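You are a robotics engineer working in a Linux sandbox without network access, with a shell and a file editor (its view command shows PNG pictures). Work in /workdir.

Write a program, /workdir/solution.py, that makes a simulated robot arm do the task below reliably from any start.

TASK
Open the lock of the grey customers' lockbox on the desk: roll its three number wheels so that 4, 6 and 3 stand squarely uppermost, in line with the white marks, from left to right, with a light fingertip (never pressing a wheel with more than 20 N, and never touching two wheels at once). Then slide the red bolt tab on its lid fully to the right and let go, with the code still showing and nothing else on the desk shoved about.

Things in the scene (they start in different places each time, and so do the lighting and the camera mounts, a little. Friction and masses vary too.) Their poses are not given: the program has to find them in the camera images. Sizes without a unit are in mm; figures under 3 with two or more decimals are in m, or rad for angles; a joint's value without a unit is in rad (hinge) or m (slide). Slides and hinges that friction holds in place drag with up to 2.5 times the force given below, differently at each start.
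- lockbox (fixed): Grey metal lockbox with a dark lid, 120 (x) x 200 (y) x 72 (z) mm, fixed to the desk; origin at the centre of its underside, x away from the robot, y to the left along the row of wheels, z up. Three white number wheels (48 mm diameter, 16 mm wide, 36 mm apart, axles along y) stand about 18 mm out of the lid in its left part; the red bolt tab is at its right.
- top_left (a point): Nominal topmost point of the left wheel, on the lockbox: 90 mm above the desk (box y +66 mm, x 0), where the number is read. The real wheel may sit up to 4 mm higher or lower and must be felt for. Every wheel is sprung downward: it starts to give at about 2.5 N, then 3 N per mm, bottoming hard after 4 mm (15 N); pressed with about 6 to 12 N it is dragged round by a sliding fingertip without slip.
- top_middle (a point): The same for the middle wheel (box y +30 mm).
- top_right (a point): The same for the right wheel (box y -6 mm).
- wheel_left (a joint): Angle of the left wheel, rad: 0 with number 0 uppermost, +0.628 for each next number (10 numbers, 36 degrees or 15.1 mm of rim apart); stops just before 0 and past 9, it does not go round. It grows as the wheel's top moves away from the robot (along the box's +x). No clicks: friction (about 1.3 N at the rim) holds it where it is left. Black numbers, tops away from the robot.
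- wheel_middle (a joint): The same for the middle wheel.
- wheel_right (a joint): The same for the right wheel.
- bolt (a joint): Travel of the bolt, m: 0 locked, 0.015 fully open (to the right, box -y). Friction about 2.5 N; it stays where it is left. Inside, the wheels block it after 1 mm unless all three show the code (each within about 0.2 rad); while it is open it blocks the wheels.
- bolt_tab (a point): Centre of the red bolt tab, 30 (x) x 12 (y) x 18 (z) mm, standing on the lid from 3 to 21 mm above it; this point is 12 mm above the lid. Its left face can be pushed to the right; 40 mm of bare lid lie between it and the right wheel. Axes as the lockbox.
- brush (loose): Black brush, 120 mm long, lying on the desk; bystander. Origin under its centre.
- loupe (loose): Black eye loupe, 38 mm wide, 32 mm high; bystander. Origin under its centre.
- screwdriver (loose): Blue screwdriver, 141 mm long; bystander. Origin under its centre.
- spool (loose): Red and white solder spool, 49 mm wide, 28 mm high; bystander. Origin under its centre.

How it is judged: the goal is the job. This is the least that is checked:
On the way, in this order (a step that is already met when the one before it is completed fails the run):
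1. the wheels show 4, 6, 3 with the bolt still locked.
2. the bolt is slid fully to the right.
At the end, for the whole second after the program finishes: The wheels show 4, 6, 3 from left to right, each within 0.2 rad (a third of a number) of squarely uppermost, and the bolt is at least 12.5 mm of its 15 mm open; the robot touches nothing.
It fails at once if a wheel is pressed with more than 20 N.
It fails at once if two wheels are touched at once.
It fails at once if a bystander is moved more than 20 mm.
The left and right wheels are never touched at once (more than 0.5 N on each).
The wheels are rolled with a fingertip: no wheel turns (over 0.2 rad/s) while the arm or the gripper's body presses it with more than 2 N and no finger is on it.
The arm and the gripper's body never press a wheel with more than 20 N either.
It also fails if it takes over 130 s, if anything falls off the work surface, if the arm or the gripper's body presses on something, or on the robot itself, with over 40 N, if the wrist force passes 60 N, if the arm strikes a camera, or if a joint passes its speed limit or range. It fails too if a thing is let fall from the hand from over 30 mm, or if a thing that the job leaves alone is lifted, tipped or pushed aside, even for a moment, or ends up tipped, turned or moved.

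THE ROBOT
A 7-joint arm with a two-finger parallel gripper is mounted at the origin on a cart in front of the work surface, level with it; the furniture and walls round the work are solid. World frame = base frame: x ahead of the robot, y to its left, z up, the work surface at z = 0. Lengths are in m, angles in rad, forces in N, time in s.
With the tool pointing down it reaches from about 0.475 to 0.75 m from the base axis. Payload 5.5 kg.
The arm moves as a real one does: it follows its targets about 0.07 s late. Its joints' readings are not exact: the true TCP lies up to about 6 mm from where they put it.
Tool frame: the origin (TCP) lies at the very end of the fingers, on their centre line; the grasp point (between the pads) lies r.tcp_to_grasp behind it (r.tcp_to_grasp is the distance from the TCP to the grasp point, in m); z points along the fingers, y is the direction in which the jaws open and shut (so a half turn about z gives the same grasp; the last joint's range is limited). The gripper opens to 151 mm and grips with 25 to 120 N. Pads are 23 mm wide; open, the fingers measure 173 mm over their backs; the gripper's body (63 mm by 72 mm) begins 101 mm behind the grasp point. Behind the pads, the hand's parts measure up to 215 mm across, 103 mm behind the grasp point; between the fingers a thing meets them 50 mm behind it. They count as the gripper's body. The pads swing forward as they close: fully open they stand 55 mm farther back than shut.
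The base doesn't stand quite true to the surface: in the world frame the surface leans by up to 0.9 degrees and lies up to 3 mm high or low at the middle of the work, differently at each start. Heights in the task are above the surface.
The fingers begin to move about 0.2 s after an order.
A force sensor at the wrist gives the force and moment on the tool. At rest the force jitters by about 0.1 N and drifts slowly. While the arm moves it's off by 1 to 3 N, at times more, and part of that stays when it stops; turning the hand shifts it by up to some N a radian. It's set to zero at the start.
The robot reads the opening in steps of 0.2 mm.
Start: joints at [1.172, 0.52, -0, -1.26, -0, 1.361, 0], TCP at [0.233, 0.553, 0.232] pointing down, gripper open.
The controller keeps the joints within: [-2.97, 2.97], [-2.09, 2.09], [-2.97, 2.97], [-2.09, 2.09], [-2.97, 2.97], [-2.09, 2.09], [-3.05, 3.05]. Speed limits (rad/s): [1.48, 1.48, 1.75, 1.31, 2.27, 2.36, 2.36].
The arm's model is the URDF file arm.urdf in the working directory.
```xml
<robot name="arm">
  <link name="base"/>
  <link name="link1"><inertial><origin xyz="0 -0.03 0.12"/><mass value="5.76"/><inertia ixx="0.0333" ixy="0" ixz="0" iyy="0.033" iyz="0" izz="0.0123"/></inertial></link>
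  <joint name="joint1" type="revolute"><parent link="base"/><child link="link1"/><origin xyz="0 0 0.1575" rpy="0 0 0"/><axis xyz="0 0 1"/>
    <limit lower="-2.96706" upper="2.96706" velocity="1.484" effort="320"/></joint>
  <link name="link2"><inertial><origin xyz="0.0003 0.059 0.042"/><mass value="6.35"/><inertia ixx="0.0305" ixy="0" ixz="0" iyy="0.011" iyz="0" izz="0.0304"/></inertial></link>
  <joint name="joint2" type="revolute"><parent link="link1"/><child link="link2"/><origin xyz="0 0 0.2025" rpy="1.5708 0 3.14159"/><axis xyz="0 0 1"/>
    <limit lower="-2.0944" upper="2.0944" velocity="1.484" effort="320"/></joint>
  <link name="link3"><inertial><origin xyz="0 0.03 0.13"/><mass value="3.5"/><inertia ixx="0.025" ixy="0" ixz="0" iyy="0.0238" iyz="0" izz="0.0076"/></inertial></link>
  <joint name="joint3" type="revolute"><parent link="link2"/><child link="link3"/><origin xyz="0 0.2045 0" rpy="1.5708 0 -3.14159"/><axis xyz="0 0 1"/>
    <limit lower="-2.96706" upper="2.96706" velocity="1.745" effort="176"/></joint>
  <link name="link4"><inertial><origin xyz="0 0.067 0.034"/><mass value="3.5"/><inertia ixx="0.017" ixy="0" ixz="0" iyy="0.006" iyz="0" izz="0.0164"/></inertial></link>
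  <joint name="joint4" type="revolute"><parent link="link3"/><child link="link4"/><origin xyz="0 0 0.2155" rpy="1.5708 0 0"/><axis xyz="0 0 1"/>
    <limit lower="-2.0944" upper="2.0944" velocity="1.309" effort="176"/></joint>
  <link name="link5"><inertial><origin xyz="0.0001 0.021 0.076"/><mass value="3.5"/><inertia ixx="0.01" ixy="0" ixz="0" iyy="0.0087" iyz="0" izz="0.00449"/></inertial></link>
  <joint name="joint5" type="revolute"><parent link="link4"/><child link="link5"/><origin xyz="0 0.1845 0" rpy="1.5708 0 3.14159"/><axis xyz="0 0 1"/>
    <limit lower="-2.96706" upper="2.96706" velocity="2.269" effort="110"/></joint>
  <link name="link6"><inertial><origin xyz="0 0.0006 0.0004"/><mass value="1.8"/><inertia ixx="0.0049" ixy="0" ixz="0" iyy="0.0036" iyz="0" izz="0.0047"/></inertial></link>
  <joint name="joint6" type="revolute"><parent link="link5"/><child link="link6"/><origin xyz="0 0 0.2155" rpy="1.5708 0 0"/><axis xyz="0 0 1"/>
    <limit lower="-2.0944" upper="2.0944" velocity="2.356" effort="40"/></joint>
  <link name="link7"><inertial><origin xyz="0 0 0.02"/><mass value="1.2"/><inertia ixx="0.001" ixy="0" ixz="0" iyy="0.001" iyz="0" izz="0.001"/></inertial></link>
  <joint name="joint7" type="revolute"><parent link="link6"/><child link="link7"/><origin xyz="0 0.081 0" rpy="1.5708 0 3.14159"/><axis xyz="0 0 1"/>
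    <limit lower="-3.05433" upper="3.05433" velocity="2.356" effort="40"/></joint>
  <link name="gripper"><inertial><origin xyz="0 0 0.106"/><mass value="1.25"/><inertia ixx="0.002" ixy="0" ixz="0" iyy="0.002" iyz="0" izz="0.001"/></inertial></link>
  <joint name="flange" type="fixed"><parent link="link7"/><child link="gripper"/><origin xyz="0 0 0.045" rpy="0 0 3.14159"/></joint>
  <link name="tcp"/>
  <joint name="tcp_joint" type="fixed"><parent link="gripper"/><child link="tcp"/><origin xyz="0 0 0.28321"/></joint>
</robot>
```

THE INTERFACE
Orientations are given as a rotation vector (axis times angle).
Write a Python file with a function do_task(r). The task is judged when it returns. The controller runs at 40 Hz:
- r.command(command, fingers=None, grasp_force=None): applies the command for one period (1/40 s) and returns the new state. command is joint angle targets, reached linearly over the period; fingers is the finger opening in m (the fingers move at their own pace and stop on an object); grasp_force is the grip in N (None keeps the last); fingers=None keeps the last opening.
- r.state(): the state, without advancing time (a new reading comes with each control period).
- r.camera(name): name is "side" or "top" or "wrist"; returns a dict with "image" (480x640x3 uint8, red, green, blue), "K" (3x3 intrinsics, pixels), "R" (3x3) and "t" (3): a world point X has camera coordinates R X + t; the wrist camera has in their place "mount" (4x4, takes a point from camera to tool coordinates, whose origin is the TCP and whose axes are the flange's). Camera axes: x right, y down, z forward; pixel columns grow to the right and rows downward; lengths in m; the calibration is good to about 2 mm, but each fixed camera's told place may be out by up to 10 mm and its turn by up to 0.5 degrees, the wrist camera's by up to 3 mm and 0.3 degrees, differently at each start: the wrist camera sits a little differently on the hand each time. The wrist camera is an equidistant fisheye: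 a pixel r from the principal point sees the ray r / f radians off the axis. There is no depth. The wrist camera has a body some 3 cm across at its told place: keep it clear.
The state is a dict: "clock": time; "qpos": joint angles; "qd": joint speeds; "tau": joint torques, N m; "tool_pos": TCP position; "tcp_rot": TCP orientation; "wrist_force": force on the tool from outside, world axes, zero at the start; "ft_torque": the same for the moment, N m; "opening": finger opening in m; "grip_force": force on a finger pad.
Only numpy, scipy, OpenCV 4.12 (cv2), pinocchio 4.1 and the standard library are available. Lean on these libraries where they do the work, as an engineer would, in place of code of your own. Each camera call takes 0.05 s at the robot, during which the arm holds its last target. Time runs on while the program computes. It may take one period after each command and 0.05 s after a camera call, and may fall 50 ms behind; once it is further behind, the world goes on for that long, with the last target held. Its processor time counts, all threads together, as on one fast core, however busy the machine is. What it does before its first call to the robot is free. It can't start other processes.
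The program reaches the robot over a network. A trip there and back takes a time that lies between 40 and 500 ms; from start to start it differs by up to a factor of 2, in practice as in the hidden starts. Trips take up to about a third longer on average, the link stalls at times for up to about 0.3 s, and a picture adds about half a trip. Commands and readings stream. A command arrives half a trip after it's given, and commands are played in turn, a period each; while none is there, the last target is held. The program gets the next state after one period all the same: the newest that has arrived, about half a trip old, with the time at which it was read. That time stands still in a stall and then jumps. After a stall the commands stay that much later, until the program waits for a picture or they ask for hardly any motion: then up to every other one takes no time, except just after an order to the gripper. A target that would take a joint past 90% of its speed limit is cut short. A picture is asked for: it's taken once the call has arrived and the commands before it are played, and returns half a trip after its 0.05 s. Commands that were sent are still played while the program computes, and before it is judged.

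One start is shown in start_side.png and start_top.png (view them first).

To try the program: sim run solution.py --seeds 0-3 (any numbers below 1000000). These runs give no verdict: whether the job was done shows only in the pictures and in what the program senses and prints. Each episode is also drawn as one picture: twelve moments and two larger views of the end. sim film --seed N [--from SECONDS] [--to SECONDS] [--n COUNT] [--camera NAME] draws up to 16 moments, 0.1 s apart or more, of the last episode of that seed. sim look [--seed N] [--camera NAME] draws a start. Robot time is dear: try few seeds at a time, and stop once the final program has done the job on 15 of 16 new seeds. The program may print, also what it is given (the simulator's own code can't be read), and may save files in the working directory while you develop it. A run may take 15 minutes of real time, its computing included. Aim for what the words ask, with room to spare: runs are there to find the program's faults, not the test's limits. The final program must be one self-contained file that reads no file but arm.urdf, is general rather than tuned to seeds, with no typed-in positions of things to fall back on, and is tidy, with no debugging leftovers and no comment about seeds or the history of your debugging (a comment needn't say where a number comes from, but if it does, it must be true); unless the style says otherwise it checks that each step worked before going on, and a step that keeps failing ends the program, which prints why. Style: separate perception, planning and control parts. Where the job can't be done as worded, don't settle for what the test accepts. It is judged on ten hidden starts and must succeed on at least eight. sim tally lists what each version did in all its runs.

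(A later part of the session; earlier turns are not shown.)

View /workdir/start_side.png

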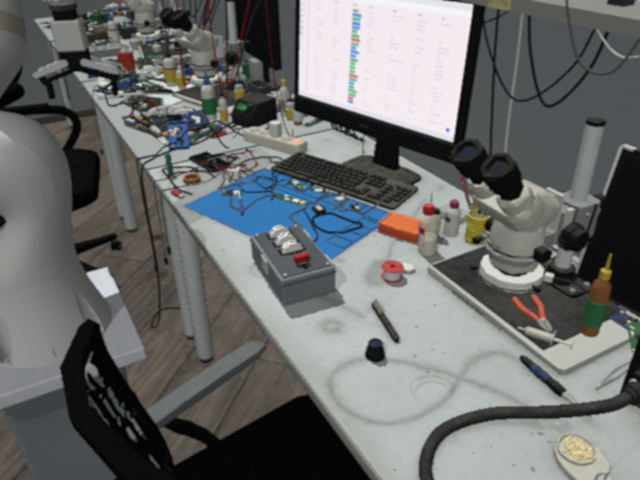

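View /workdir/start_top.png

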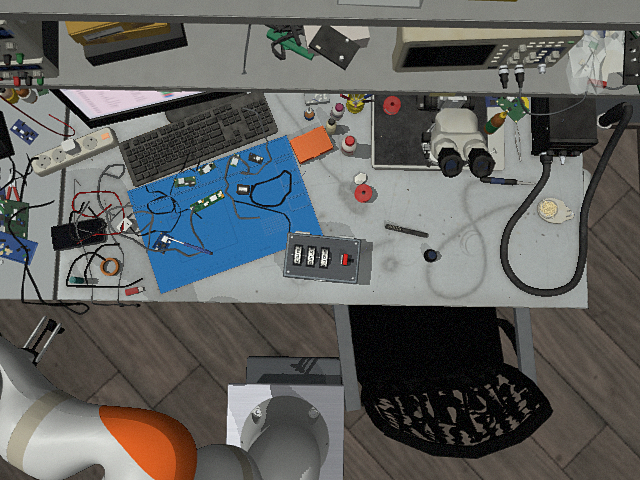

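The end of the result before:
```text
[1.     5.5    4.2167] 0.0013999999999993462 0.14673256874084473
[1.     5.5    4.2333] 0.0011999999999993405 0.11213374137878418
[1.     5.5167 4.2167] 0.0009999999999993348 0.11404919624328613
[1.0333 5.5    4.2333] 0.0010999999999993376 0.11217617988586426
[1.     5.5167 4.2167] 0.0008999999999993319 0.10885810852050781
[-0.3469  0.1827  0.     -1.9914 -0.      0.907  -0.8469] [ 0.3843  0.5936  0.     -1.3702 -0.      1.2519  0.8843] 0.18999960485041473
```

```bash
cd /workdir; cat solution.py dev/wrap.py > dev/run.py; sim run dev/run.py --seeds 1
cat > dev/plot.py <<'E'
import pickle,sys,cv2,numpy as np
D=pickle.load(open(sys.argv[1],'rb'));L=D['log']
t0,t1=(float(sys.argv[2]),float(sys.argv[3])) if len(sys.argv)>2 else (L[0,0],L[-1,0])
L=L[(L[:,0]>=t0)&(L[:,0]<=t1)];W=1800;H=260;rows=[]
for name,cols,k,lim in (('x',(1,4),1e3,(-20,20)),('y',(2,5),1e3,(-70,80)),('z',(3,6),1e3,(78,104)),('Fx Fy Fz',(7,8,9),1,(-8,22))):
    im=np.full((H,W,3),255,np.uint8);Y=lambda v:H-(v-lim[0])/(lim[1]-lim[0])*H
    st=10 if name=='y' else (4 if name=='x' else 2)
    for g in range(lim[0],lim[1],st): cv2.line(im,(0,int(Y(g))),(W,int(Y(g))),(225,)*3);cv2.putText(im,str(g),(0,int(Y(g))),0,.35,(0,0,0))
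    for g in range(int(t0)+1,int(t1)+1,max(1,int((t1-t0)/30))): x=int((g-t0)/(t1-t0)*W);cv2.line(im,(x,0),(x,H),(225,)*3);cv2.putText(im,str(g),(x,H-2),0,.4,(0,0,0))
    for c,col in zip(cols,((0,0,255),(0,150,0),(255,0,0))):
        cv2.polylines(im,[np.c_[(L[:,0]-t0)/(t1-t0)*W,Y(L[:,c]*k)].astype(np.int32)],False,col,1)
    cv2.putText(im,name,(40,15),0,.6,(0,0,0));im[-1]=0;rows.append(im)
cv2.imwrite('dev/m.png',np.vstack(rows))
E
python3 dev/plot.py $(ls -t dev/log_*|head -1)
```

View /workdir/dev/m.png

```text
seed 1: stopped at 13.43 s: the force at the wrist passed 60 N (13.43 s)
  peaks (forces smoothed over 0.04 s; joint_speed as a share of its limit): {'wrist_N': 61.43, 'joint_speed': 0.5}
  printed:
      5.0 s: wheels [1.02 5.52 4.22], bolt 1.2 mm
    /workdir/dev/log_5186_521.pkl
seed 1 drawn, picture: /workdir/pics/film_4_1.png
1 run
```

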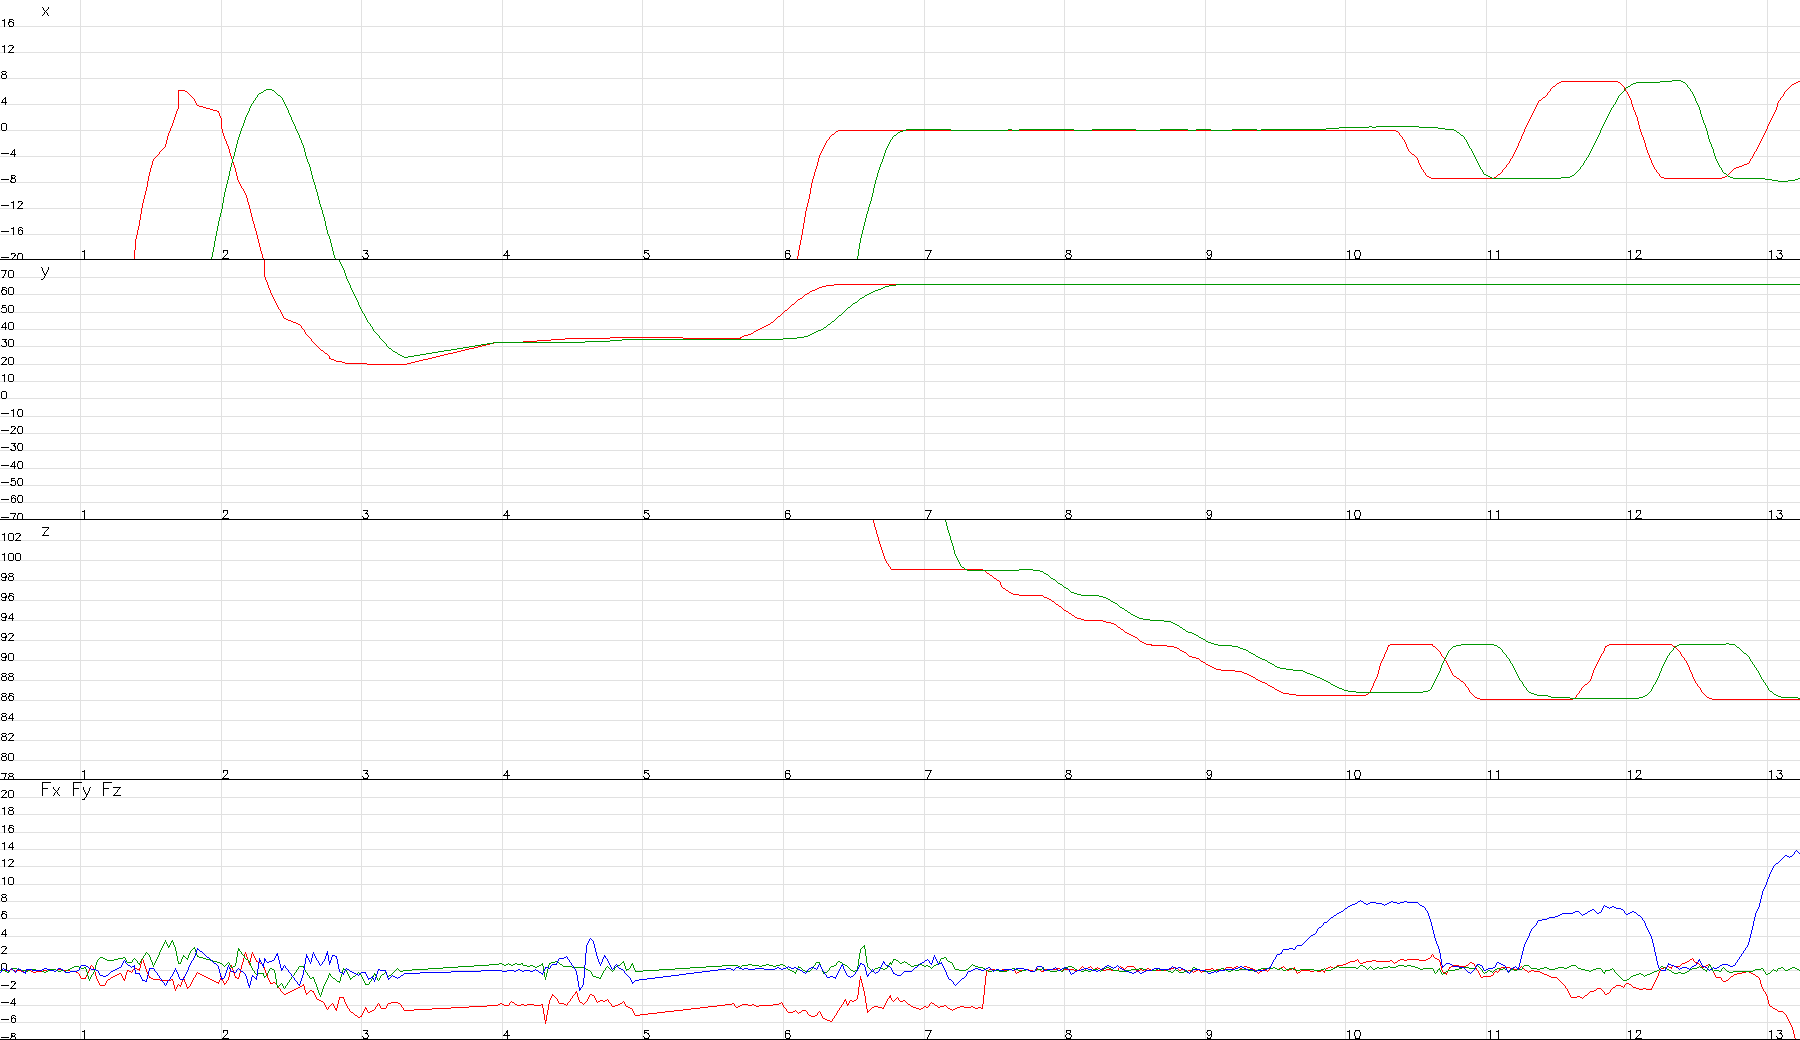

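```bash
cd /workdir; sim film --seed 1 --from 10.4 --to 13.5 --n 16 --camera wrist;sim film --seed 1 --from 10.4 --to 13.5 --n 6; python3 -c "
import pickle,numpy as np
np.set_printoptions(precision=2,suppress=True,linewidth=200)
L=pickle.load(open('dev/log_5186_521.pkl','rb'))['log'];L=L[L[:,0]>9.3];L[:,1:7]*=1e3;L[:,10]*=1e3;L[:,12:]*=1e3
_,i=np.unique(L[:,0],return_index=True)
for r in L[i]:print(r)"
```

View /workdir/pics/film_4_1.png

```text
picture: /workdir/pics/part_0_1.png
picture: /workdir/pics/part_1_1.png
[  9.31  -0.    66.    88.54   0.02  66.    90.85   0.32   0.18   0.03   0.     0.02  -9.02   9.56 -12.31]
[  9.33  -0.    66.    88.35   0.02  66.    90.63   0.2    0.04   0.11   0.     0.02 -11.6   -3.59 -14.28]
[  9.36  -0.    66.    88.13   0.01  66.    90.43   0.01  -0.1   -0.13   0.     0.02  -7.45  -2.19 -26.95]
[  9.38  -0.    66.    87.93  -0.    66.    90.25  -0.3    0.08   0.05  -0.     0.01   5.68  35.32 -10.33]
[  9.42  -0.    66.    87.75   0.    66.    90.01   0.15   0.25   0.05   0.     0.02   8.71  12.44 -22.39]
[ 9.44 -0.   66.   87.51  0.01 66.   89.81 -0.04  0.21  0.22  0.    0.02 12.05 15.62 -6.56]
[  9.47  -0.    66.    87.31   0.01  66.    89.61   0.24   0.22   0.41   0.     0.02  -1.46 -31.4  -11.29]
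[  9.49  -0.    66.    87.11   0.03  65.99  89.42   0.32   0.34   1.26   0.     0.02  13.42 -57.14  -5.44]
[  9.52  -0.    66.    86.92   0.05  66.    89.27   0.19   0.15   1.87   0.     0.01  23.99 -11.19 -14.21]
[  9.54  -0.    66.    86.77   0.06  65.99  89.16   0.37   0.2    1.97   0.     0.01   1.49 -10.6  -18.48]
[  9.56  -0.    66.    86.66   0.06  66.    89.11   0.45   0.07   2.46   0.     0.01  18.71  -1.65 -29.24]
[ 9.58 -0.   66.   86.61  0.07 66.   89.06  0.03  0.18  2.42  0.    0.    7.05  3.1  -9.13]
[  9.61  -0.    66.    86.56   0.07  66.    89.02   0.09   0.24   2.57   0.     0.    18.86   6.69 -25.19]
[  9.63  -0.    66.    86.54   0.08  65.99  89.     0.36   0.18   2.43   0.     0.    37.76  13.07 -18.32]
[  9.66  -0.    66.    86.5    0.08  65.99  88.96  -0.32   0.06   2.93   0.     0.01  22.96  33.94 -14.83]
[ 9.68 -0.   66.   86.5   0.09 65.99 88.9  -0.    0.15  2.93  0.    0.01 31.4  38.38 19.75]
[  9.73  -0.    66.    86.5    0.1   65.99  88.67   0.05   0.16   3.69   0.     0.01  32.55  65.3  -14.61]
[  9.76  -0.    66.    86.5    0.11  65.99  88.51  -0.11   0.15   4.02   0.     0.02  59.19  52.24 -14.87]
[ 9.78 -0.   66.   86.5   0.11 65.99 88.36  0.04  0.01  4.31  0.    0.01 39.19 48.61  7.87]
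[  9.81  -0.    66.    86.46   0.12  66.    88.21  -0.06   0.01   4.85   0.     0.01  62.89  61.3  -12.95]
[  9.83  -0.    66.    86.46   0.13  65.99  88.05   0.01   0.17   5.18   0.     0.02  85.23  46.36 -31.51]
[ 9.85 -0.   66.   86.46  0.15 65.99 87.94 -0.17  0.3   5.53  0.    0.02 71.62 18.87 -3.46]
[  9.87  -0.    66.    86.46   0.17  65.99  87.81   0.23   0.07   5.54   0.     0.02  77.66 -39.74 -33.91]
[  9.89  -0.    66.    86.46   0.2   65.99  87.62   0.45   0.03   6.06   0.     0.02  83.84 -96.2  -14.04]
[   9.92   -0.     66.     86.46    0.24   65.99   87.44    0.25    0.28    6.24    0.      0.02   69.32 -172.64  -24.87]
[   9.94   -0.     66.     86.46    0.28   65.99   87.27    0.57    0.46    6.54    0.      0.02  104.29 -208.09   -8.08]
[   9.97   -0.     66.     86.46    0.32   65.99   87.12    0.6     0.37    6.74    0.      0.02  100.35 -249.58  -15.02]
[   9.99   -0.     66.     86.46    0.35   65.99   86.99    0.68    0.41    7.05    0.      0.01  103.69 -309.14    6.33]
[  10.03   -0.     66.     86.46    0.4    65.99   86.86    1.09    0.33    7.54    0.      0.01  136.11 -351.22   -5.75]
[  10.06   -0.     66.     86.46    0.42   65.99   86.82    1.09    0.41    7.61    0.      0.    112.02 -369.81   -9.48]
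[  10.08   -0.     66.     86.46    0.44   65.99   86.8     1.29    0.26    7.88    0.      0.    118.77 -382.94  -19.48]
[  10.11   -0.     66.     86.46    0.45   65.99   86.79    0.84    0.55    8.07    0.      0.    110.66 -391.16  -14.38]
[  10.13   -0.     66.     86.46    0.46   65.98   86.79    0.91    0.44    7.8     0.      0.    126.05 -390.32    1.5 ]
[  10.16   -0.     66.     86.52    0.46   65.99   86.79    1.07    0.19    7.69    0.      0.    108.57 -377.31  -14.55]
[  10.18   -0.     66.     86.85    0.46   65.98   86.79    1.05    0.45    7.81    0.      0.    117.95 -380.37   -6.18]
[  10.2    -0.     66.     87.53    0.46   65.99   86.8     1.14    0.18    7.87    0.      0.    112.41 -368.93   -8.28]
[  10.22   -0.     66.     88.48    0.46   65.99   86.79    1.06    0.38    7.74    0.      0.    117.51 -380.65   -2.45]
[  10.25   -0.     66.     89.53    0.46   65.99   86.79    1.08    0.26    7.8     0.      0.    111.88 -374.37  -12.89]
[  10.28   -0.     66.     90.48    0.47   65.99   86.77    1.1     0.34    7.54    0.      0.    117.91 -377.48   -8.99]
[  10.3    -0.     66.     91.16    0.47   65.99   86.77    1.08    0.36    7.81    0.      0.    127.52 -402.92   -6.45]
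[  10.31   -0.     66.     91.49    0.47   65.98   86.76    1.02    0.49    7.71    0.      0.    118.65 -389.47  -20.2 ]
[  10.32   -0.     66.     91.55    0.47   65.98   86.76    1.12    0.37    8.      0.      0.    108.56 -383.04  -15.25]
[  10.35   -0.05   66.     91.55    0.47   65.98   86.76    0.87    0.33    7.92    0.      0.    102.59 -386.28   -8.98]
[  10.38   -0.34   66.     91.55    0.47   65.99   86.76    1.2     0.54    7.76    0.      0.    108.2  -384.23    8.4 ]
[  10.4    -0.97   66.     91.55    0.47   65.98   86.76    1.28    0.58    7.84    0.      0.    122.16 -382.65  -20.01]
[  10.43   -1.93   66.     91.55    0.47   65.99   86.76    1.2     0.51    7.94    0.      0.    114.83 -394.35   -5.69]
[  10.45   -3.11   66.     91.55    0.47   65.99   86.76    1.26    0.56    7.84    0.      0.    100.64 -413.71   10.85]
[  10.51   -4.39   66.     91.55    0.47   65.99   86.76    1.3     0.37    7.86    0.      0.    128.85 -390.58  -11.33]
[  10.53   -5.57   66.     91.55    0.45   65.99   86.77    1.21    0.15    7.5     0.      0.    125.19 -390.24    5.18]
[  10.56   -6.53   66.     91.55    0.43   65.99   86.8     1.16    0.28    7.29    0.      0.    109.85 -399.92  -17.21]
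[  10.58   -7.16   66.     91.55    0.43   65.99   86.9     1.28    0.26    6.77    0.      0.02  121.75 -383.89   -6.89]
[  10.61   -7.45   66.     91.55    0.4    66.     87.18    1.63    0.25    5.49    0.      0.04   87.83 -438.1   -13.64]
[  10.62   -7.5    66.     91.55    0.39   66.     87.32    1.88    0.21    4.95    0.      0.05   76.88 -461.22  -20.69]
[  10.64   -7.5    66.     91.23    0.35   66.     87.93    1.39   -0.27    3.6     0.      0.07   56.39 -446.03  -24.11]
[  10.67   -7.5    66.     90.88    0.3    66.     88.74    1.21    0.23    2.37    0.      0.08   19.1  -366.4   -17.38]
[ 10.69  -7.5   66.    90.4    0.23  66.    89.6   -0.13  -0.48   0.33   0.     0.09 -16.23  28.86 -26.91]
[10.72 -7.5  66.   89.81  0.12 66.   90.38 -0.41 -0.1   0.8   0.    0.07  4.88 21.75 -3.96]
[10.74 -7.5  66.   89.15  0.09 65.99 90.98  0.35  0.02  0.78  0.    0.04  9.59 17.37 -4.33]
[ 10.77  -7.5   66.    88.46   0.07  65.98  91.35   0.57  -0.01   0.51  -0.     0.02 -14.12 -12.87 -17.22]
[ 10.84  -7.5   66.    87.8   -1.02  65.99  91.58   0.48   0.37   0.31   0.     0.08  -1.37 -61.42 -10.36]
[ 10.87  -7.5   66.    87.21  -1.85  66.01  91.54   0.6    0.41  -0.14  -0.     0.1    5.91 -58.11  -2.8 ]
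[ 10.89  -7.5   66.    86.72  -2.81  66.01  91.54   0.94   0.3   -0.31  -0.     0.13  -7.64 -38.66  -9.89]
[10.92 -7.5  66.   86.37 -3.93 66.01 91.54  0.7   0.23  0.16  0.    0.14 -4.74  6.73 -4.84]
[10.94 -7.5  66.   86.16 -5.06 66.   91.54 -0.    0.58  0.74  0.    0.13 -0.35 57.07  3.29]
[10.97 -7.5  66.   86.07 -6.05 66.   91.54 -0.74  0.17  0.6  -0.    0.1  -0.01 87.07 -3.98]
[ 10.99  -7.5   66.    86.05  -6.79  66.    91.54  -0.66  -0.38  -0.01  -0.     0.07  11.57 103.42 -10.58]
[11.02 -7.49 66.   86.05 -7.16 65.98 91.59 -0.7  -0.02  0.24  0.    0.04 -2.11 63.15 -7.2 ]
[11.04 -7.42 66.   86.05 -7.39 65.98 91.55 -0.6  -0.16  0.26  0.    0.02 12.8  49.08 -8.08]
[ 11.07  -7.26  66.    86.05  -7.48  65.98  91.46  -0.1    0.17   0.44   0.     0.02 -19.96  22.41   6.4 ]
[ 11.08  -6.97  66.    86.05  -7.48  65.98  91.35  -0.18   0.24   0.91   0.     0.02   7.71   7.48 -10.61]
[11.11 -6.53 66.   86.05 -7.47 65.99 91.09  0.31  0.17  0.69  0.    0.03 -3.65  4.28 -2.85]
[ 11.13  -5.95  66.    86.05  -7.45  65.99  90.7    0.33   0.23   0.56   0.     0.04  10.5   19.18 -29.12]
[ 11.16  -5.22  66.    86.05  -7.44  65.99  90.2    0.4   -0.06  -0.18   0.     0.05   1.7  -10.21 -20.07]
[11.18 -4.35 66.   86.05 -7.44 65.99 89.6   0.22  0.11  0.31  0.    0.06 11.09  1.79 -0.6 ]
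[ 11.21  -3.37  66.    86.05  -7.45  65.99  88.95   0.16  -0.01   0.48   0.     0.06 -10.12   7.84 -10.45]
[11.23 -2.3  66.   86.05 -7.47 65.99 88.29  0.17  0.18  0.13  0.    0.06 -1.61 14.5   1.86]
[ 11.25  -1.17  66.    86.05  -7.48  66.    87.87   0.45   0.17   1.55   0.     0.06  42.65  -4.82 -10.76]
[11.28 -0.   66.   86.05 -7.46 66.   87.33  0.12  0.54  2.99  0.    0.04 68.09 42.19 -4.58]
[11.3   1.17 66.   86.05 -7.45 66.01 86.9  -0.27  0.57  3.82  0.    0.03 89.44 86.18  5.73]
[ 11.32   2.3   66.    86.05  -7.46  66.01  86.64   0.03   0.3    4.75   0.     0.02  92.96  94.89 -23.69]
[ 11.35   3.37  66.    86.05  -7.44  66.01  86.53  -0.1    0.3    5.25   0.     0.01  94.91 157.26  -6.88]
[ 11.38   4.35  66.    86.05  -7.43  66.01  86.5   -0.1    0.19   5.77   0.     0.   100.28 183.93  -0.02]
[ 11.43   5.21  66.    86.05  -7.41  66.    86.45  -0.41   0.37   5.93   0.     0.01 100.08 283.74 -13.41]
[ 11.45   5.95  66.    86.05  -7.41  66.01  86.37  -0.65   0.19   6.08   0.     0.01 112.61 265.31 -23.7 ]
[ 11.47   6.53  66.    86.05  -7.41  66.01  86.29  -0.83   0.14   6.12   0.     0.01 124.22 267.67 -22.42]
[ 11.5    6.97  66.    86.05  -7.41  66.01  86.25  -0.81   0.3    6.28   0.     0.   136.92 301.6  -16.62]
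[ 11.53   7.26  66.    86.05  -7.39  66.01  86.23  -1.13   0.35   6.32   0.     0.   130.68 343.11   5.86]
[ 11.54   7.42  66.    86.05  -7.38  66.02  86.22  -1.5    0.41   6.65   0.     0.01 114.15 445.41 -10.43]
[ 11.56   7.49  66.    86.05  -7.36  66.03  86.22  -1.7    0.23   6.61   0.     0.01 142.85 562.86   4.38]
[ 11.58   7.5   66.    86.05  -7.29  66.04  86.2   -2.43   0.31   6.6    0.     0.02 137.83 757.25 -25.2 ]
[ 11.61   7.5   66.    86.08  -7.08  66.07  86.19  -3.07   0.57   6.54   0.     0.04 174.89 774.85 -16.04]
[ 11.63   7.5   66.    86.25  -6.72  66.06  86.19  -3.08   0.55   6.8    0.     0.06 207.35 806.1  -13.27]
[ 11.66   7.5   66.    86.62  -6.2   66.05  86.19  -3.02   0.19   6.78   0.     0.07 210.79 806.56  -0.71]
[ 11.68   7.5   66.    87.21  -5.54  66.04  86.19  -3.26   0.12   6.42   0.     0.09 189.23 789.97  -5.1 ]
[ 11.74   7.5   66.    87.96  -3.48  66.03  86.2   -2.43  -0.14   6.9    0.     0.12 128.58 822.64 -22.08]
[ 11.77   7.5   66.    88.8   -2.42  66.02  86.2   -2.4    0.18   7.01   0.     0.13  97.67 825.65 -23.36]
[ 11.79   7.5   66.    89.65  -1.31  66.01  86.2   -2.05   0.3    6.57   0.     0.14  65.56 804.26 -15.41]
[ 11.82   7.5   66.    90.4   -0.16  66.01  86.2   -2.09   0.3    6.74   0.     0.14  43.22 809.17  -8.13]
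[ 11.84   7.5   66.    90.98   0.99  66.    86.2   -2.53  -0.28   7.53   0.     0.14   1.99 796.02 -28.66]
[ 11.85   7.5   66.    91.36   1.37  66.    86.2   -2.71  -0.02   7.42   0.     0.14  -8.03 832.42 -16.48]
[ 11.88   7.5   66.    91.52   2.47  65.99  86.19  -2.56   0.07   7.22   0.     0.13 -30.49 826.16  -5.39]
[ 11.9    7.5   66.    91.55   3.5   65.98  86.19  -2.02   0.27   7.38   0.     0.12 -78.07 803.75 -12.53]
[ 11.93   7.46  66.    91.55   4.44  65.98  86.19  -1.7   -0.36   7.18   0.     0.11 -97.39 793.16 -25.54]
[  11.95    7.26   66.     91.55    5.26   65.97   86.18   -1.74   -0.64    7.14    0.      0.09 -130.38  812.42  -12.75]
[  11.97    6.77   66.     91.55    5.94   65.97   86.18   -1.92   -1.15    6.93    0.      0.08 -141.61  778.34   -8.31]
[  12.      5.95   66.     91.55    6.48   65.96   86.18   -1.45   -1.16    6.44    0.      0.06 -139.18  817.03  -14.15]
[  12.03    4.8    66.     91.55    6.87   65.96   86.18   -1.56   -0.84    6.74    0.      0.04 -159.09  863.67    6.23]
[  12.05    3.37   66.     91.55    7.12   65.96   86.17   -1.98   -0.58    6.84    0.      0.03 -142.22  899.06   -8.56]
[  12.07    1.74   66.     91.55    7.26   65.96   86.17   -2.1    -0.39    6.49    0.      0.01 -144.63  901.05   -9.73]
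[  12.1    -0.     66.     91.55    7.31   65.96   86.2    -2.16   -0.34    6.27    0.      0.01 -138.87  935.64  -14.43]
[  12.12   -1.74   66.     91.55    7.31   65.96   86.31   -2.03   -0.71    5.71    0.      0.02 -164.71  901.46   -8.13]
[  12.15   -3.37   66.     91.55    7.29   65.96   86.57   -2.12   -0.39    4.79    0.      0.03 -176.69  797.97  -16.73]
[  12.18   -4.8    66.     91.55    7.28   65.96   86.99   -2.18   -0.35    3.96    0.      0.05 -162.84  708.16   -9.24]
[  12.2    -5.95   66.     91.55    7.28   65.96   87.58   -1.51   -0.15    2.5     0.      0.06 -168.16  615.52   -8.71]
[ 12.22  -6.77  66.    91.55   7.29  65.97  88.29  -0.45   0.06   0.42   0.     0.05  -1.66  82.85 -30.91]
[ 12.25  -7.26  66.    91.55   7.39  65.98  89.06   0.29   0.46   0.04   0.     0.06 -10.6   13.37 -19.34]
[12.28 -7.46 66.   91.55  7.46 65.99 89.82  0.34  0.21  0.04  0.    0.06 -8.61 -1.47 -3.38]
[ 12.3   -7.5   66.    91.55   7.51  65.99  90.49   0.51   0.13   0.84   0.     0.05  -3.07 -10.71 -16.1 ]
[ 12.32  -7.5   66.    91.54   7.53  65.99  90.85   0.2   -0.14   0.54   0.     0.04  -4.74  19.32 -22.25]
[ 12.32  -7.5   66.    91.45   7.54  65.99  91.     0.59  -0.26   0.55   0.     0.03  -5.32   3.47 -15.89]
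[ 12.35  -7.5   66.    91.23   7.57  65.99  91.33   0.52  -0.29   0.52   0.     0.02 -10.46   1.04  -9.16]
[ 12.38  -7.5   66.    90.88   7.54  65.98  91.5    0.44  -0.23   0.18  -0.     0.01   2.65 -20.12 -23.6 ]
[ 12.4   -7.5   66.    90.4    7.4   65.96  91.57   0.84  -0.37   0.39  -0.     0.03 -13.67 -36.38 -27.32]
[ 12.43  -7.5   66.    89.81   7.06  65.94  91.58   0.93  -0.23   0.36   0.     0.06  -8.28 -84.76  -7.34]
[ 12.45  -7.5   66.    89.15   6.33  65.97  91.53   1.18  -0.01   0.18  -0.     0.09   7.66 -50.2   -6.42]
[ 12.47  -7.5   66.    88.46   5.77  65.99  91.53   1.36   0.29   0.52   0.     0.12  -9.4  -98.16 -18.4 ]
[ 12.49  -7.5   66.    87.8    4.67  66.    91.54   0.95   0.23   0.6    0.     0.15  -0.62 -84.33  -1.52]
[ 12.52  -7.5   66.    87.21   3.31  66.01  91.53   0.68   0.46   1.24   0.     0.18  -6.41 -66.36   1.32]
[ 12.54  -7.5   66.    86.72   1.74  66.01  91.53   0.38   0.27   0.44   0.     0.2    1.32 -25.25  -0.66]
[ 12.57  -7.5   66.    86.37   0.06  66.01  91.53   0.6   -0.04   0.39   0.     0.21   1.13  -1.57 -20.96]
[ 12.59  -7.5   66.    86.16  -1.63  66.    91.53   0.69   0.72   0.03  -0.     0.2  -17.64  29.48 -15.17]
[12.62 -7.5  66.   86.07 -3.22 66.   91.53 -0.06 -0.05  0.4  -0.    0.18 -6.11 71.48 -4.84]
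[ 12.62  -7.5   66.    86.05  -3.71  66.    91.53  -0.42  -0.01   0.23   0.     0.18 -19.6   69.95  -4.05]
[ 12.64  -7.49  66.    86.05  -4.62  66.    91.54  -0.74  -0.01   0.28   0.     0.15 -18.69  86.88 -20.4 ]
[ 12.67  -7.42  66.    86.05  -5.76  65.99  91.55  -0.81  -0.09   0.63   0.     0.12 -13.37 106.06 -12.01]
[ 12.69  -7.26  66.    86.05  -6.59  65.99  91.56  -1.22   0.33   0.66   0.     0.08  -0.99 128.85  -3.16]
[12.72 -6.97 66.   86.05 -7.05 65.98 91.6  -1.1  -0.15  0.65  0.    0.05  7.98 83.27 -3.93]
[ 12.74  -6.53  66.    86.05  -7.33  65.98  91.6   -0.82  -0.22   0.48  -0.     0.03 -12.73  78.91 -26.39]
[ 12.77  -5.95  66.    86.05  -7.46  65.98  91.54  -0.41  -0.1    0.55   0.     0.01  -6.97  43.34 -20.17]
[ 12.87  -5.22  66.    86.05  -7.45  65.98  90.4   -0.12  -0.11   3.     0.     0.04 -23.66 243.31  -6.46]
[ 12.89  -4.35  66.    86.05  -7.45  65.98  89.85  -0.28  -0.13   4.37   0.     0.05  -0.33 317.18 -35.44]
[ 12.92  -3.37  66.    86.05  -7.45  65.99  89.25  -0.55   0.09   6.45   0.     0.06  -1.03 400.58 -12.79]
[ 12.94  -2.3   66.    86.05  -7.46  65.98  88.62  -0.9    0.13   7.57   0.     0.05   3.67 623.5   -3.2 ]
[ 12.97  -1.17  66.    86.05  -7.52  65.99  88.01  -2.11   0.22   9.01   0.     0.04   5.63 911.93 -14.92]
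[  12.99   -0.     66.     86.05   -7.6    65.99   87.46   -2.74   -0.4    10.11    0.      0.04   -7.36 1165.94    0.14]
[  13.02    1.17   66.     86.05   -7.68   65.99   86.99   -3.98   -0.33   10.96    0.      0.03  -13.66 1378.58   -2.1 ]
[  13.04    2.3    66.     86.05   -7.76   66.     86.65   -4.36    0.12   11.97    0.      0.02   15.76 1548.46  -15.34]
[  13.07    3.37   66.     86.05   -7.82   66.     86.43   -4.49   -0.06   12.35    0.      0.01    5.42 1643.06  -17.45]
[  13.08    4.35   66.     86.05   -7.85   66.     86.34   -4.72    0.3    12.51    0.      0.01   10.27 1698.47  -20.94]
[  13.11    5.21   66.     86.05   -7.87   66.     86.27   -4.77    0.31   12.92    0.      0.      3.27 1715.72  -20.95]
[  13.13    5.95   66.     86.05   -7.85   66.     86.25   -5.11    0.     13.28    0.      0.     13.52 1784.47  -21.75]
[  13.16    6.53   66.     86.05   -7.82   66.01   86.25   -5.91    0.13   13.1     0.      0.01   19.28 1975.46  -14.06]
[  13.18    6.97   66.     86.05   -7.76   66.03   86.24   -6.71    0.33   13.29    0.      0.02   37.26 2334.71  -43.62]
[  13.21    7.26   66.     86.05   -7.6    66.05   86.23   -8.37    0.21   13.86    0.      0.04   43.62 2828.8   -25.52]
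[  13.23    7.42   66.     86.05   -7.4    66.06   86.2    -9.65    0.08   13.54    0.      0.05   45.85 3255.19  -24.26]
```

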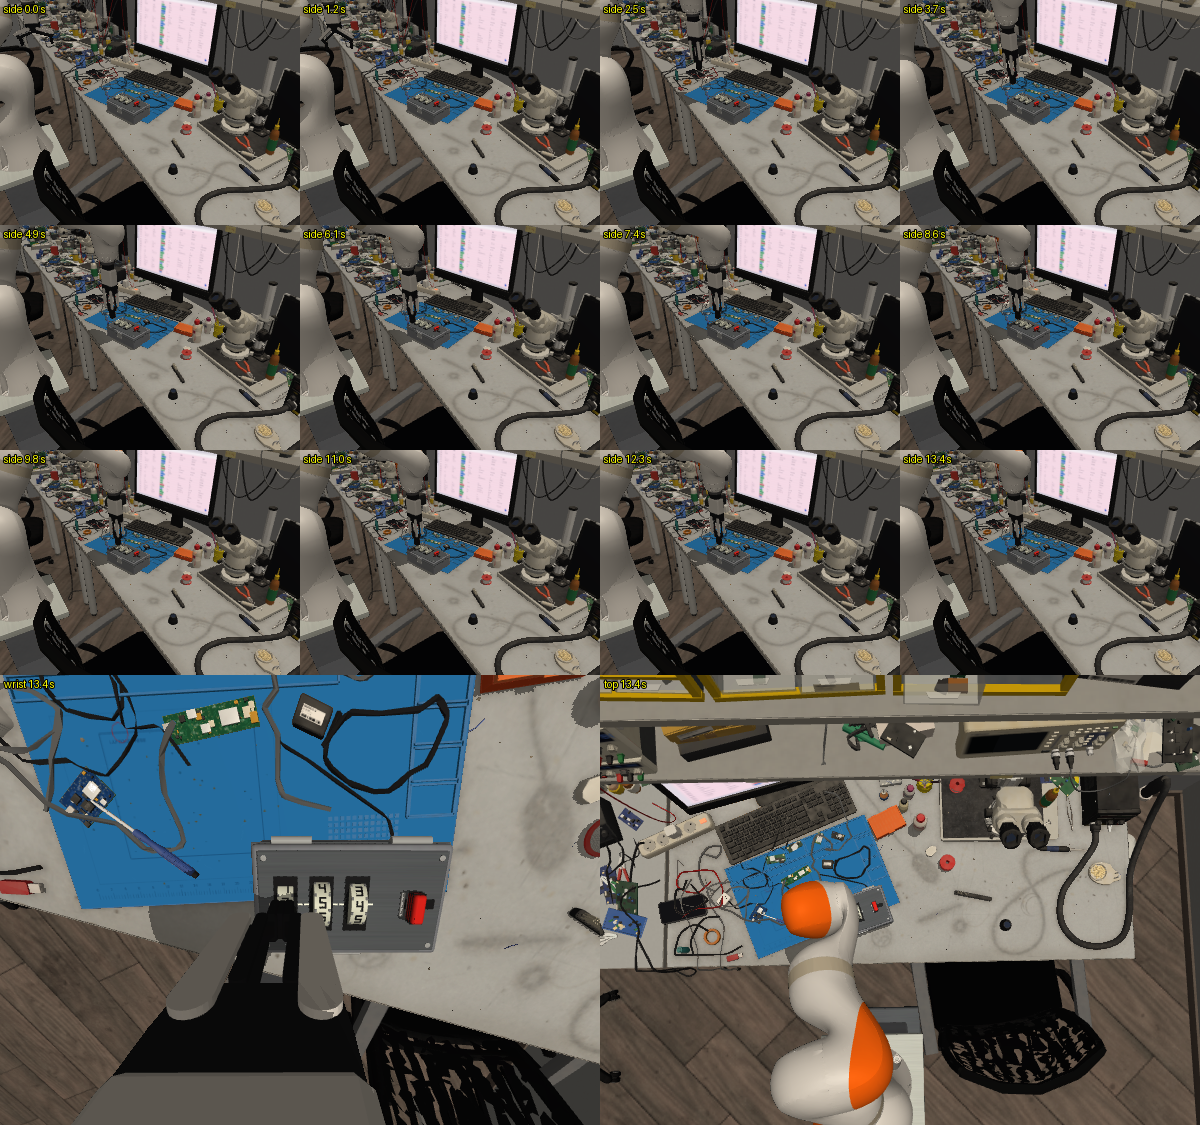

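View /workdir/pics/part_0_1.png

```bash
cd /workdir; python3 -c "
import cv2
print(cv2.imread('pics/part_0_1.png').shape,cv2.imread('pics/part_1_1.png').shape)"; sim film --seed 1 --from 13.3 --to 13.4 --n 1 --camera side;  sim film --seed 1 --from 13.3 --to 13.4 --n 1 --camera wrist; python3 -c "
import cv2,glob
for f in sorted(glob.glob('pics/part*')):print(f,cv2.imread(f).shape)"
```

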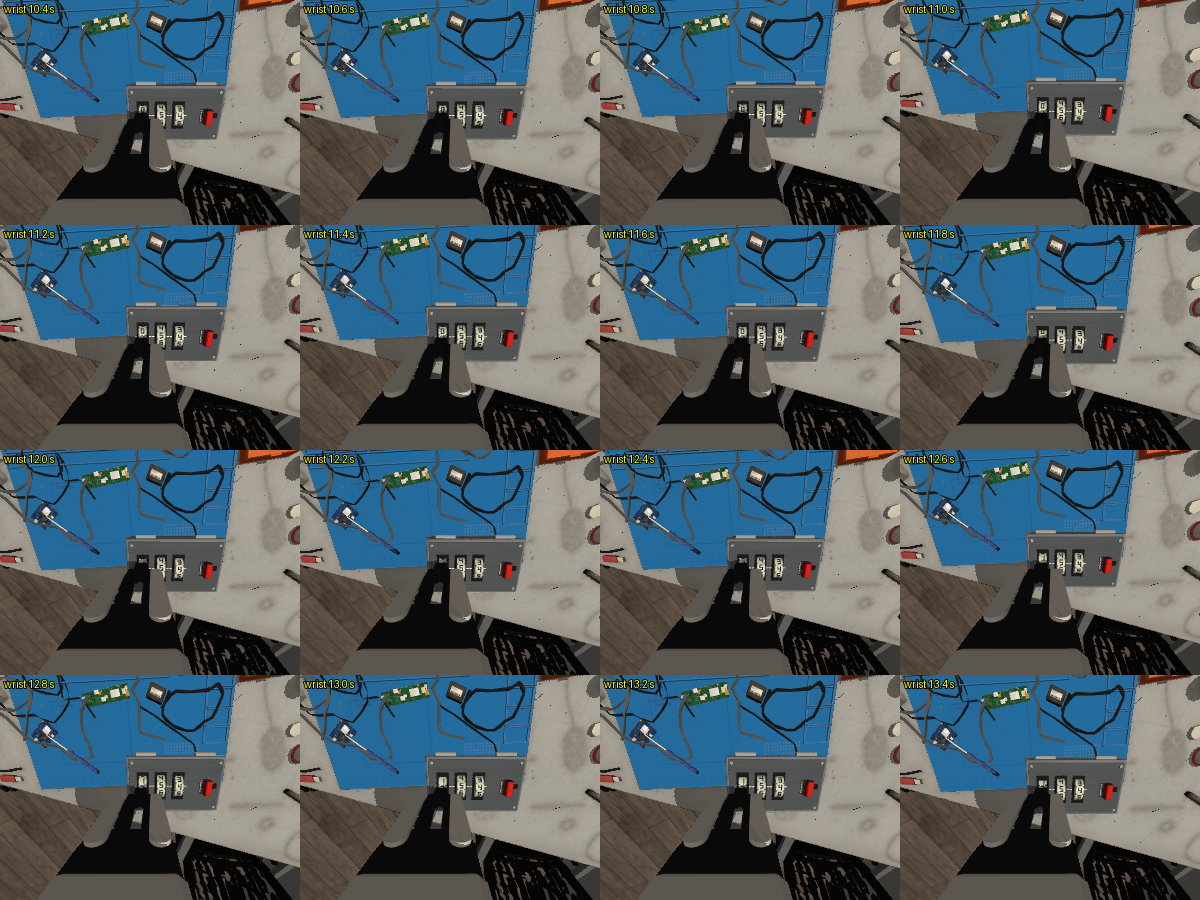

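```text
(900, 1200, 3) (600, 1200, 3)
picture: /workdir/pics/part_2_1.png
picture: /workdir/pics/part_3_1.png
pics/part_0_1.png (900, 1200, 3)
pics/part_1_1.png (600, 1200, 3)
pics/part_2_1.png (450, 1200, 3)
pics/part_3_1.png (450, 1200, 3)
```

```bash
cd /workdir; python3 -c "
import cv2,numpy as np
a=cv2.imread('pics/film_4_1.png')[675:,:600][180:300,240:400];b=cv2.imread('pics/part_2_1.png')[:,:600][160:280,180:340]
f=lambda i:cv2.resize(i,None,fx=6,fy=6,interpolation=cv2.INTER_CUBIC)
cv2.imwrite('dev/m.png',np.hstack([f((255*(a/255)**.6).astype(np.uint8)),f(b)]))"
```

View /workdir/dev/m.png

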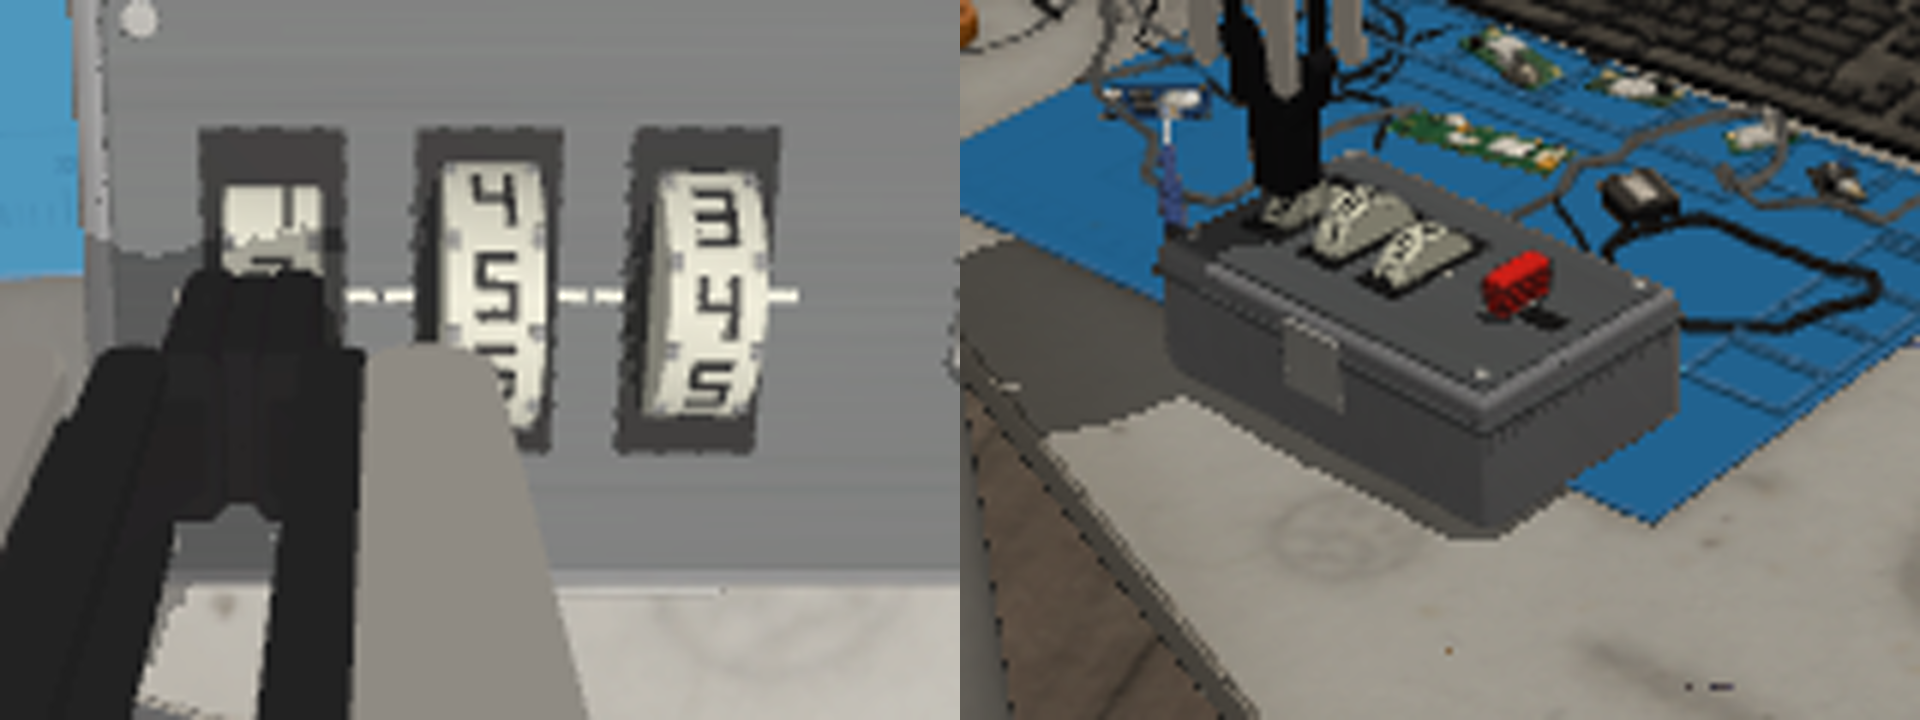

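```bash
cd /workdir; cat > dev/e1.py <<'E'
def do_task(r):
    arm=Arm(r,Kinematics()); rd=locate_lock(arm); y=WHEEL_Y[0]
    def scan(xs,y,z):
        out=[]
        for x in xs:
            arm.move_to((x,y,z+0.002)); 
            n=len(_LOG); arm.creep((0,0,-1),0.012,0.006,lambda l:0.0012,1.8); f=arm.settled_force(); z=arm.tip[2]-spring_travel(f[2])
            print(f"{arm.state['clock']:.1f} x {x*1e3:.1f} y {y*1e3:.1f} z {arm.tip[2]*1e3:.2f} zc {z*1e3:.2f}",np.round(f,1))
            arm.move_to((x,y,z+0.002))
        return z
    arm.travel_to((0,y,0.095)); arm.tare()
    z=scan(np.arange(0,-18,-2.5)*1e-3,y,0.092)
    arm.move_to((-0.0175,y,0.094)); arm.move_to((0,y,0.094)); arm.tare()
    z=scan(np.arange(0,18,2.5)*1e-3,y,0.090)
    inspect(arm)
    arm.travel_to((0,y,0.0915)); arm.tare(); roll_wheel(arm,y,0.0862,0.625)
    inspect(arm); arm.travel_to((0,y,0.095)); arm.tare()
    z=scan(np.arange(0,-18,-2.5)*1e-3,y,0.092)
    arm.move_to((-0.0175,y,0.094)); arm.move_to((0,y,0.094)); arm.tare()
    z=scan(np.arange(0,18,2.5)*1e-3,y,0.091)
    inspect(arm)
E
cat solution.py dev/e1.py dev/wrap.py > dev/run.py; sim run dev/run.py --seeds 1
```

```text
seed 1: ran (78.35 s)
  peaks (forces smoothed over 0.04 s; joint_speed as a share of its limit): {'wrist_N': 7.0, 'joint_speed': 0.5}
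  printed:
      5.0 s: wheels [1.02 5.52 4.22], bolt 1.2 mm
    10.2 x 0.0 y 66.0 z 89.00 zc 88.97 [-0.1  0.2  2.6]
    11.1 x -2.5 y 66.0 z 90.98 zc 90.98 [ 0.2  0.1 -0. ]
    14.3 x -5.0 y 66.0 z 86.99 zc 86.41 [-0.4  0.4  4.3]
    15.3 x -7.5 y 66.0 z 88.41 zc 88.41 [ 0.2 -0.1 -0.2]
    17.4 x -10.0 y 66.0 z 86.77 zc 86.47 [-0.3  0.3  3.4]
    18.4 x -12.5 y 66.0 z 88.47 zc 88.47 [ 0.3 -0.1  0. ]
    20.7 x -15.0 y 66.0 z 86.84 zc 86.80 [-0.2 -0.   2.6]
    21.7 x -17.5 y 66.0 z 88.80 zc 88.80 [0.3 0.3 0. ]
    25.3 x 0.0 y 66.0 z 88.52 zc 88.15 [-0.   0.   3.6]
    26.3 x 2.5 y 66.0 z 90.12 zc 90.12 [-1.6 -0.2  0.9]
    28.0 x 5.0 y 66.0 z 89.57 zc 89.05 [0.3 0.2 4.1]
    29.0 x 7.5 y 66.0 z 91.04 zc 91.04 [ 0.  -0.1 -0.2]
    30.8 x 10.0 y 66.0 z 90.40 zc 90.40 [-0.1  0.1  2.1]
    31.9 x 12.5 y 66.0 z 92.39 zc 92.39 [-0.1  0.  -0.2]
    34.5 x 15.0 y 66.0 z 89.69 zc 89.42 [-0.2 -0.1  3.3]
    35.5 x 17.5 y 66.0 z 91.42 zc 91.42 [-0.  -0.1  0. ]
     37.3 s: wheels [1.05 5.52 4.22], bolt 1.1 mm
     43.1 s: wheels [2.02 5.5  4.22], bolt 1.1 mm
    47.9 x 0.0 y 66.0 z 90.22 zc 90.22 [-0.3  0.1  2.4]
    48.9 x -2.5 y 66.0 z 92.22 zc 92.22 [-0.  -0.   0.3]
    51.2 x -5.0 y 66.0 z 90.43 zc 90.23 [-0.4 -0.   3.1]
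    52.2 x -7.5 y 66.0 z 92.24 zc 92.24 [-0.1 -0.1  0.2]
    54.6 x -10.0 y 66.0 z 90.52 zc 90.46 [-0.5  0.   2.7]
    55.6 x -12.5 y 66.0 z 92.47 zc 92.47 [-0.   0.2  0.1]
    58.0 x -15.0 y 66.0 z 90.47 zc 90.38 [-0.3  0.2  2.7]
    58.8 x -17.5 y 66.0 z 92.39 zc 92.39 [ 0.1 -0.  -0. ]
    62.3 x 0.0 y 66.0 z 90.13 zc 90.13 [-0.3  0.1  2.5]
    63.4 x 2.5 y 66.0 z 92.12 zc 92.12 [ 0.4 -0.1 -0. ]
    66.5 x 5.0 y 66.0 z 87.88 zc 87.39 [-0.5 -0.1  4. ]
    67.5 x 7.5 y 66.0 z 89.38 zc 89.38 [ 0.3 -0.1  0. ]
    69.7 x 10.0 y 66.0 z 87.70 zc 87.64 [-0.1 -0.1  2.7]
    70.8 x 12.5 y 66.0 z 89.64 zc 89.64 [ 0.4 -0.1  0.1]
    73.4 x 15.0 y 66.0 z 86.90 zc 86.47 [-0.2 -0.   3.8]
    74.4 x 17.5 y 66.0 z 88.46 zc 88.46 [ 0.2 -0.1  0.2]
     76.2 s: wheels [2.02 5.52 4.22], bolt 1.1 mm
    /workdir/dev/log_5186_521.pkl
seed 1 drawn, picture: /workdir/pics/film_5_1.png
1 run
```

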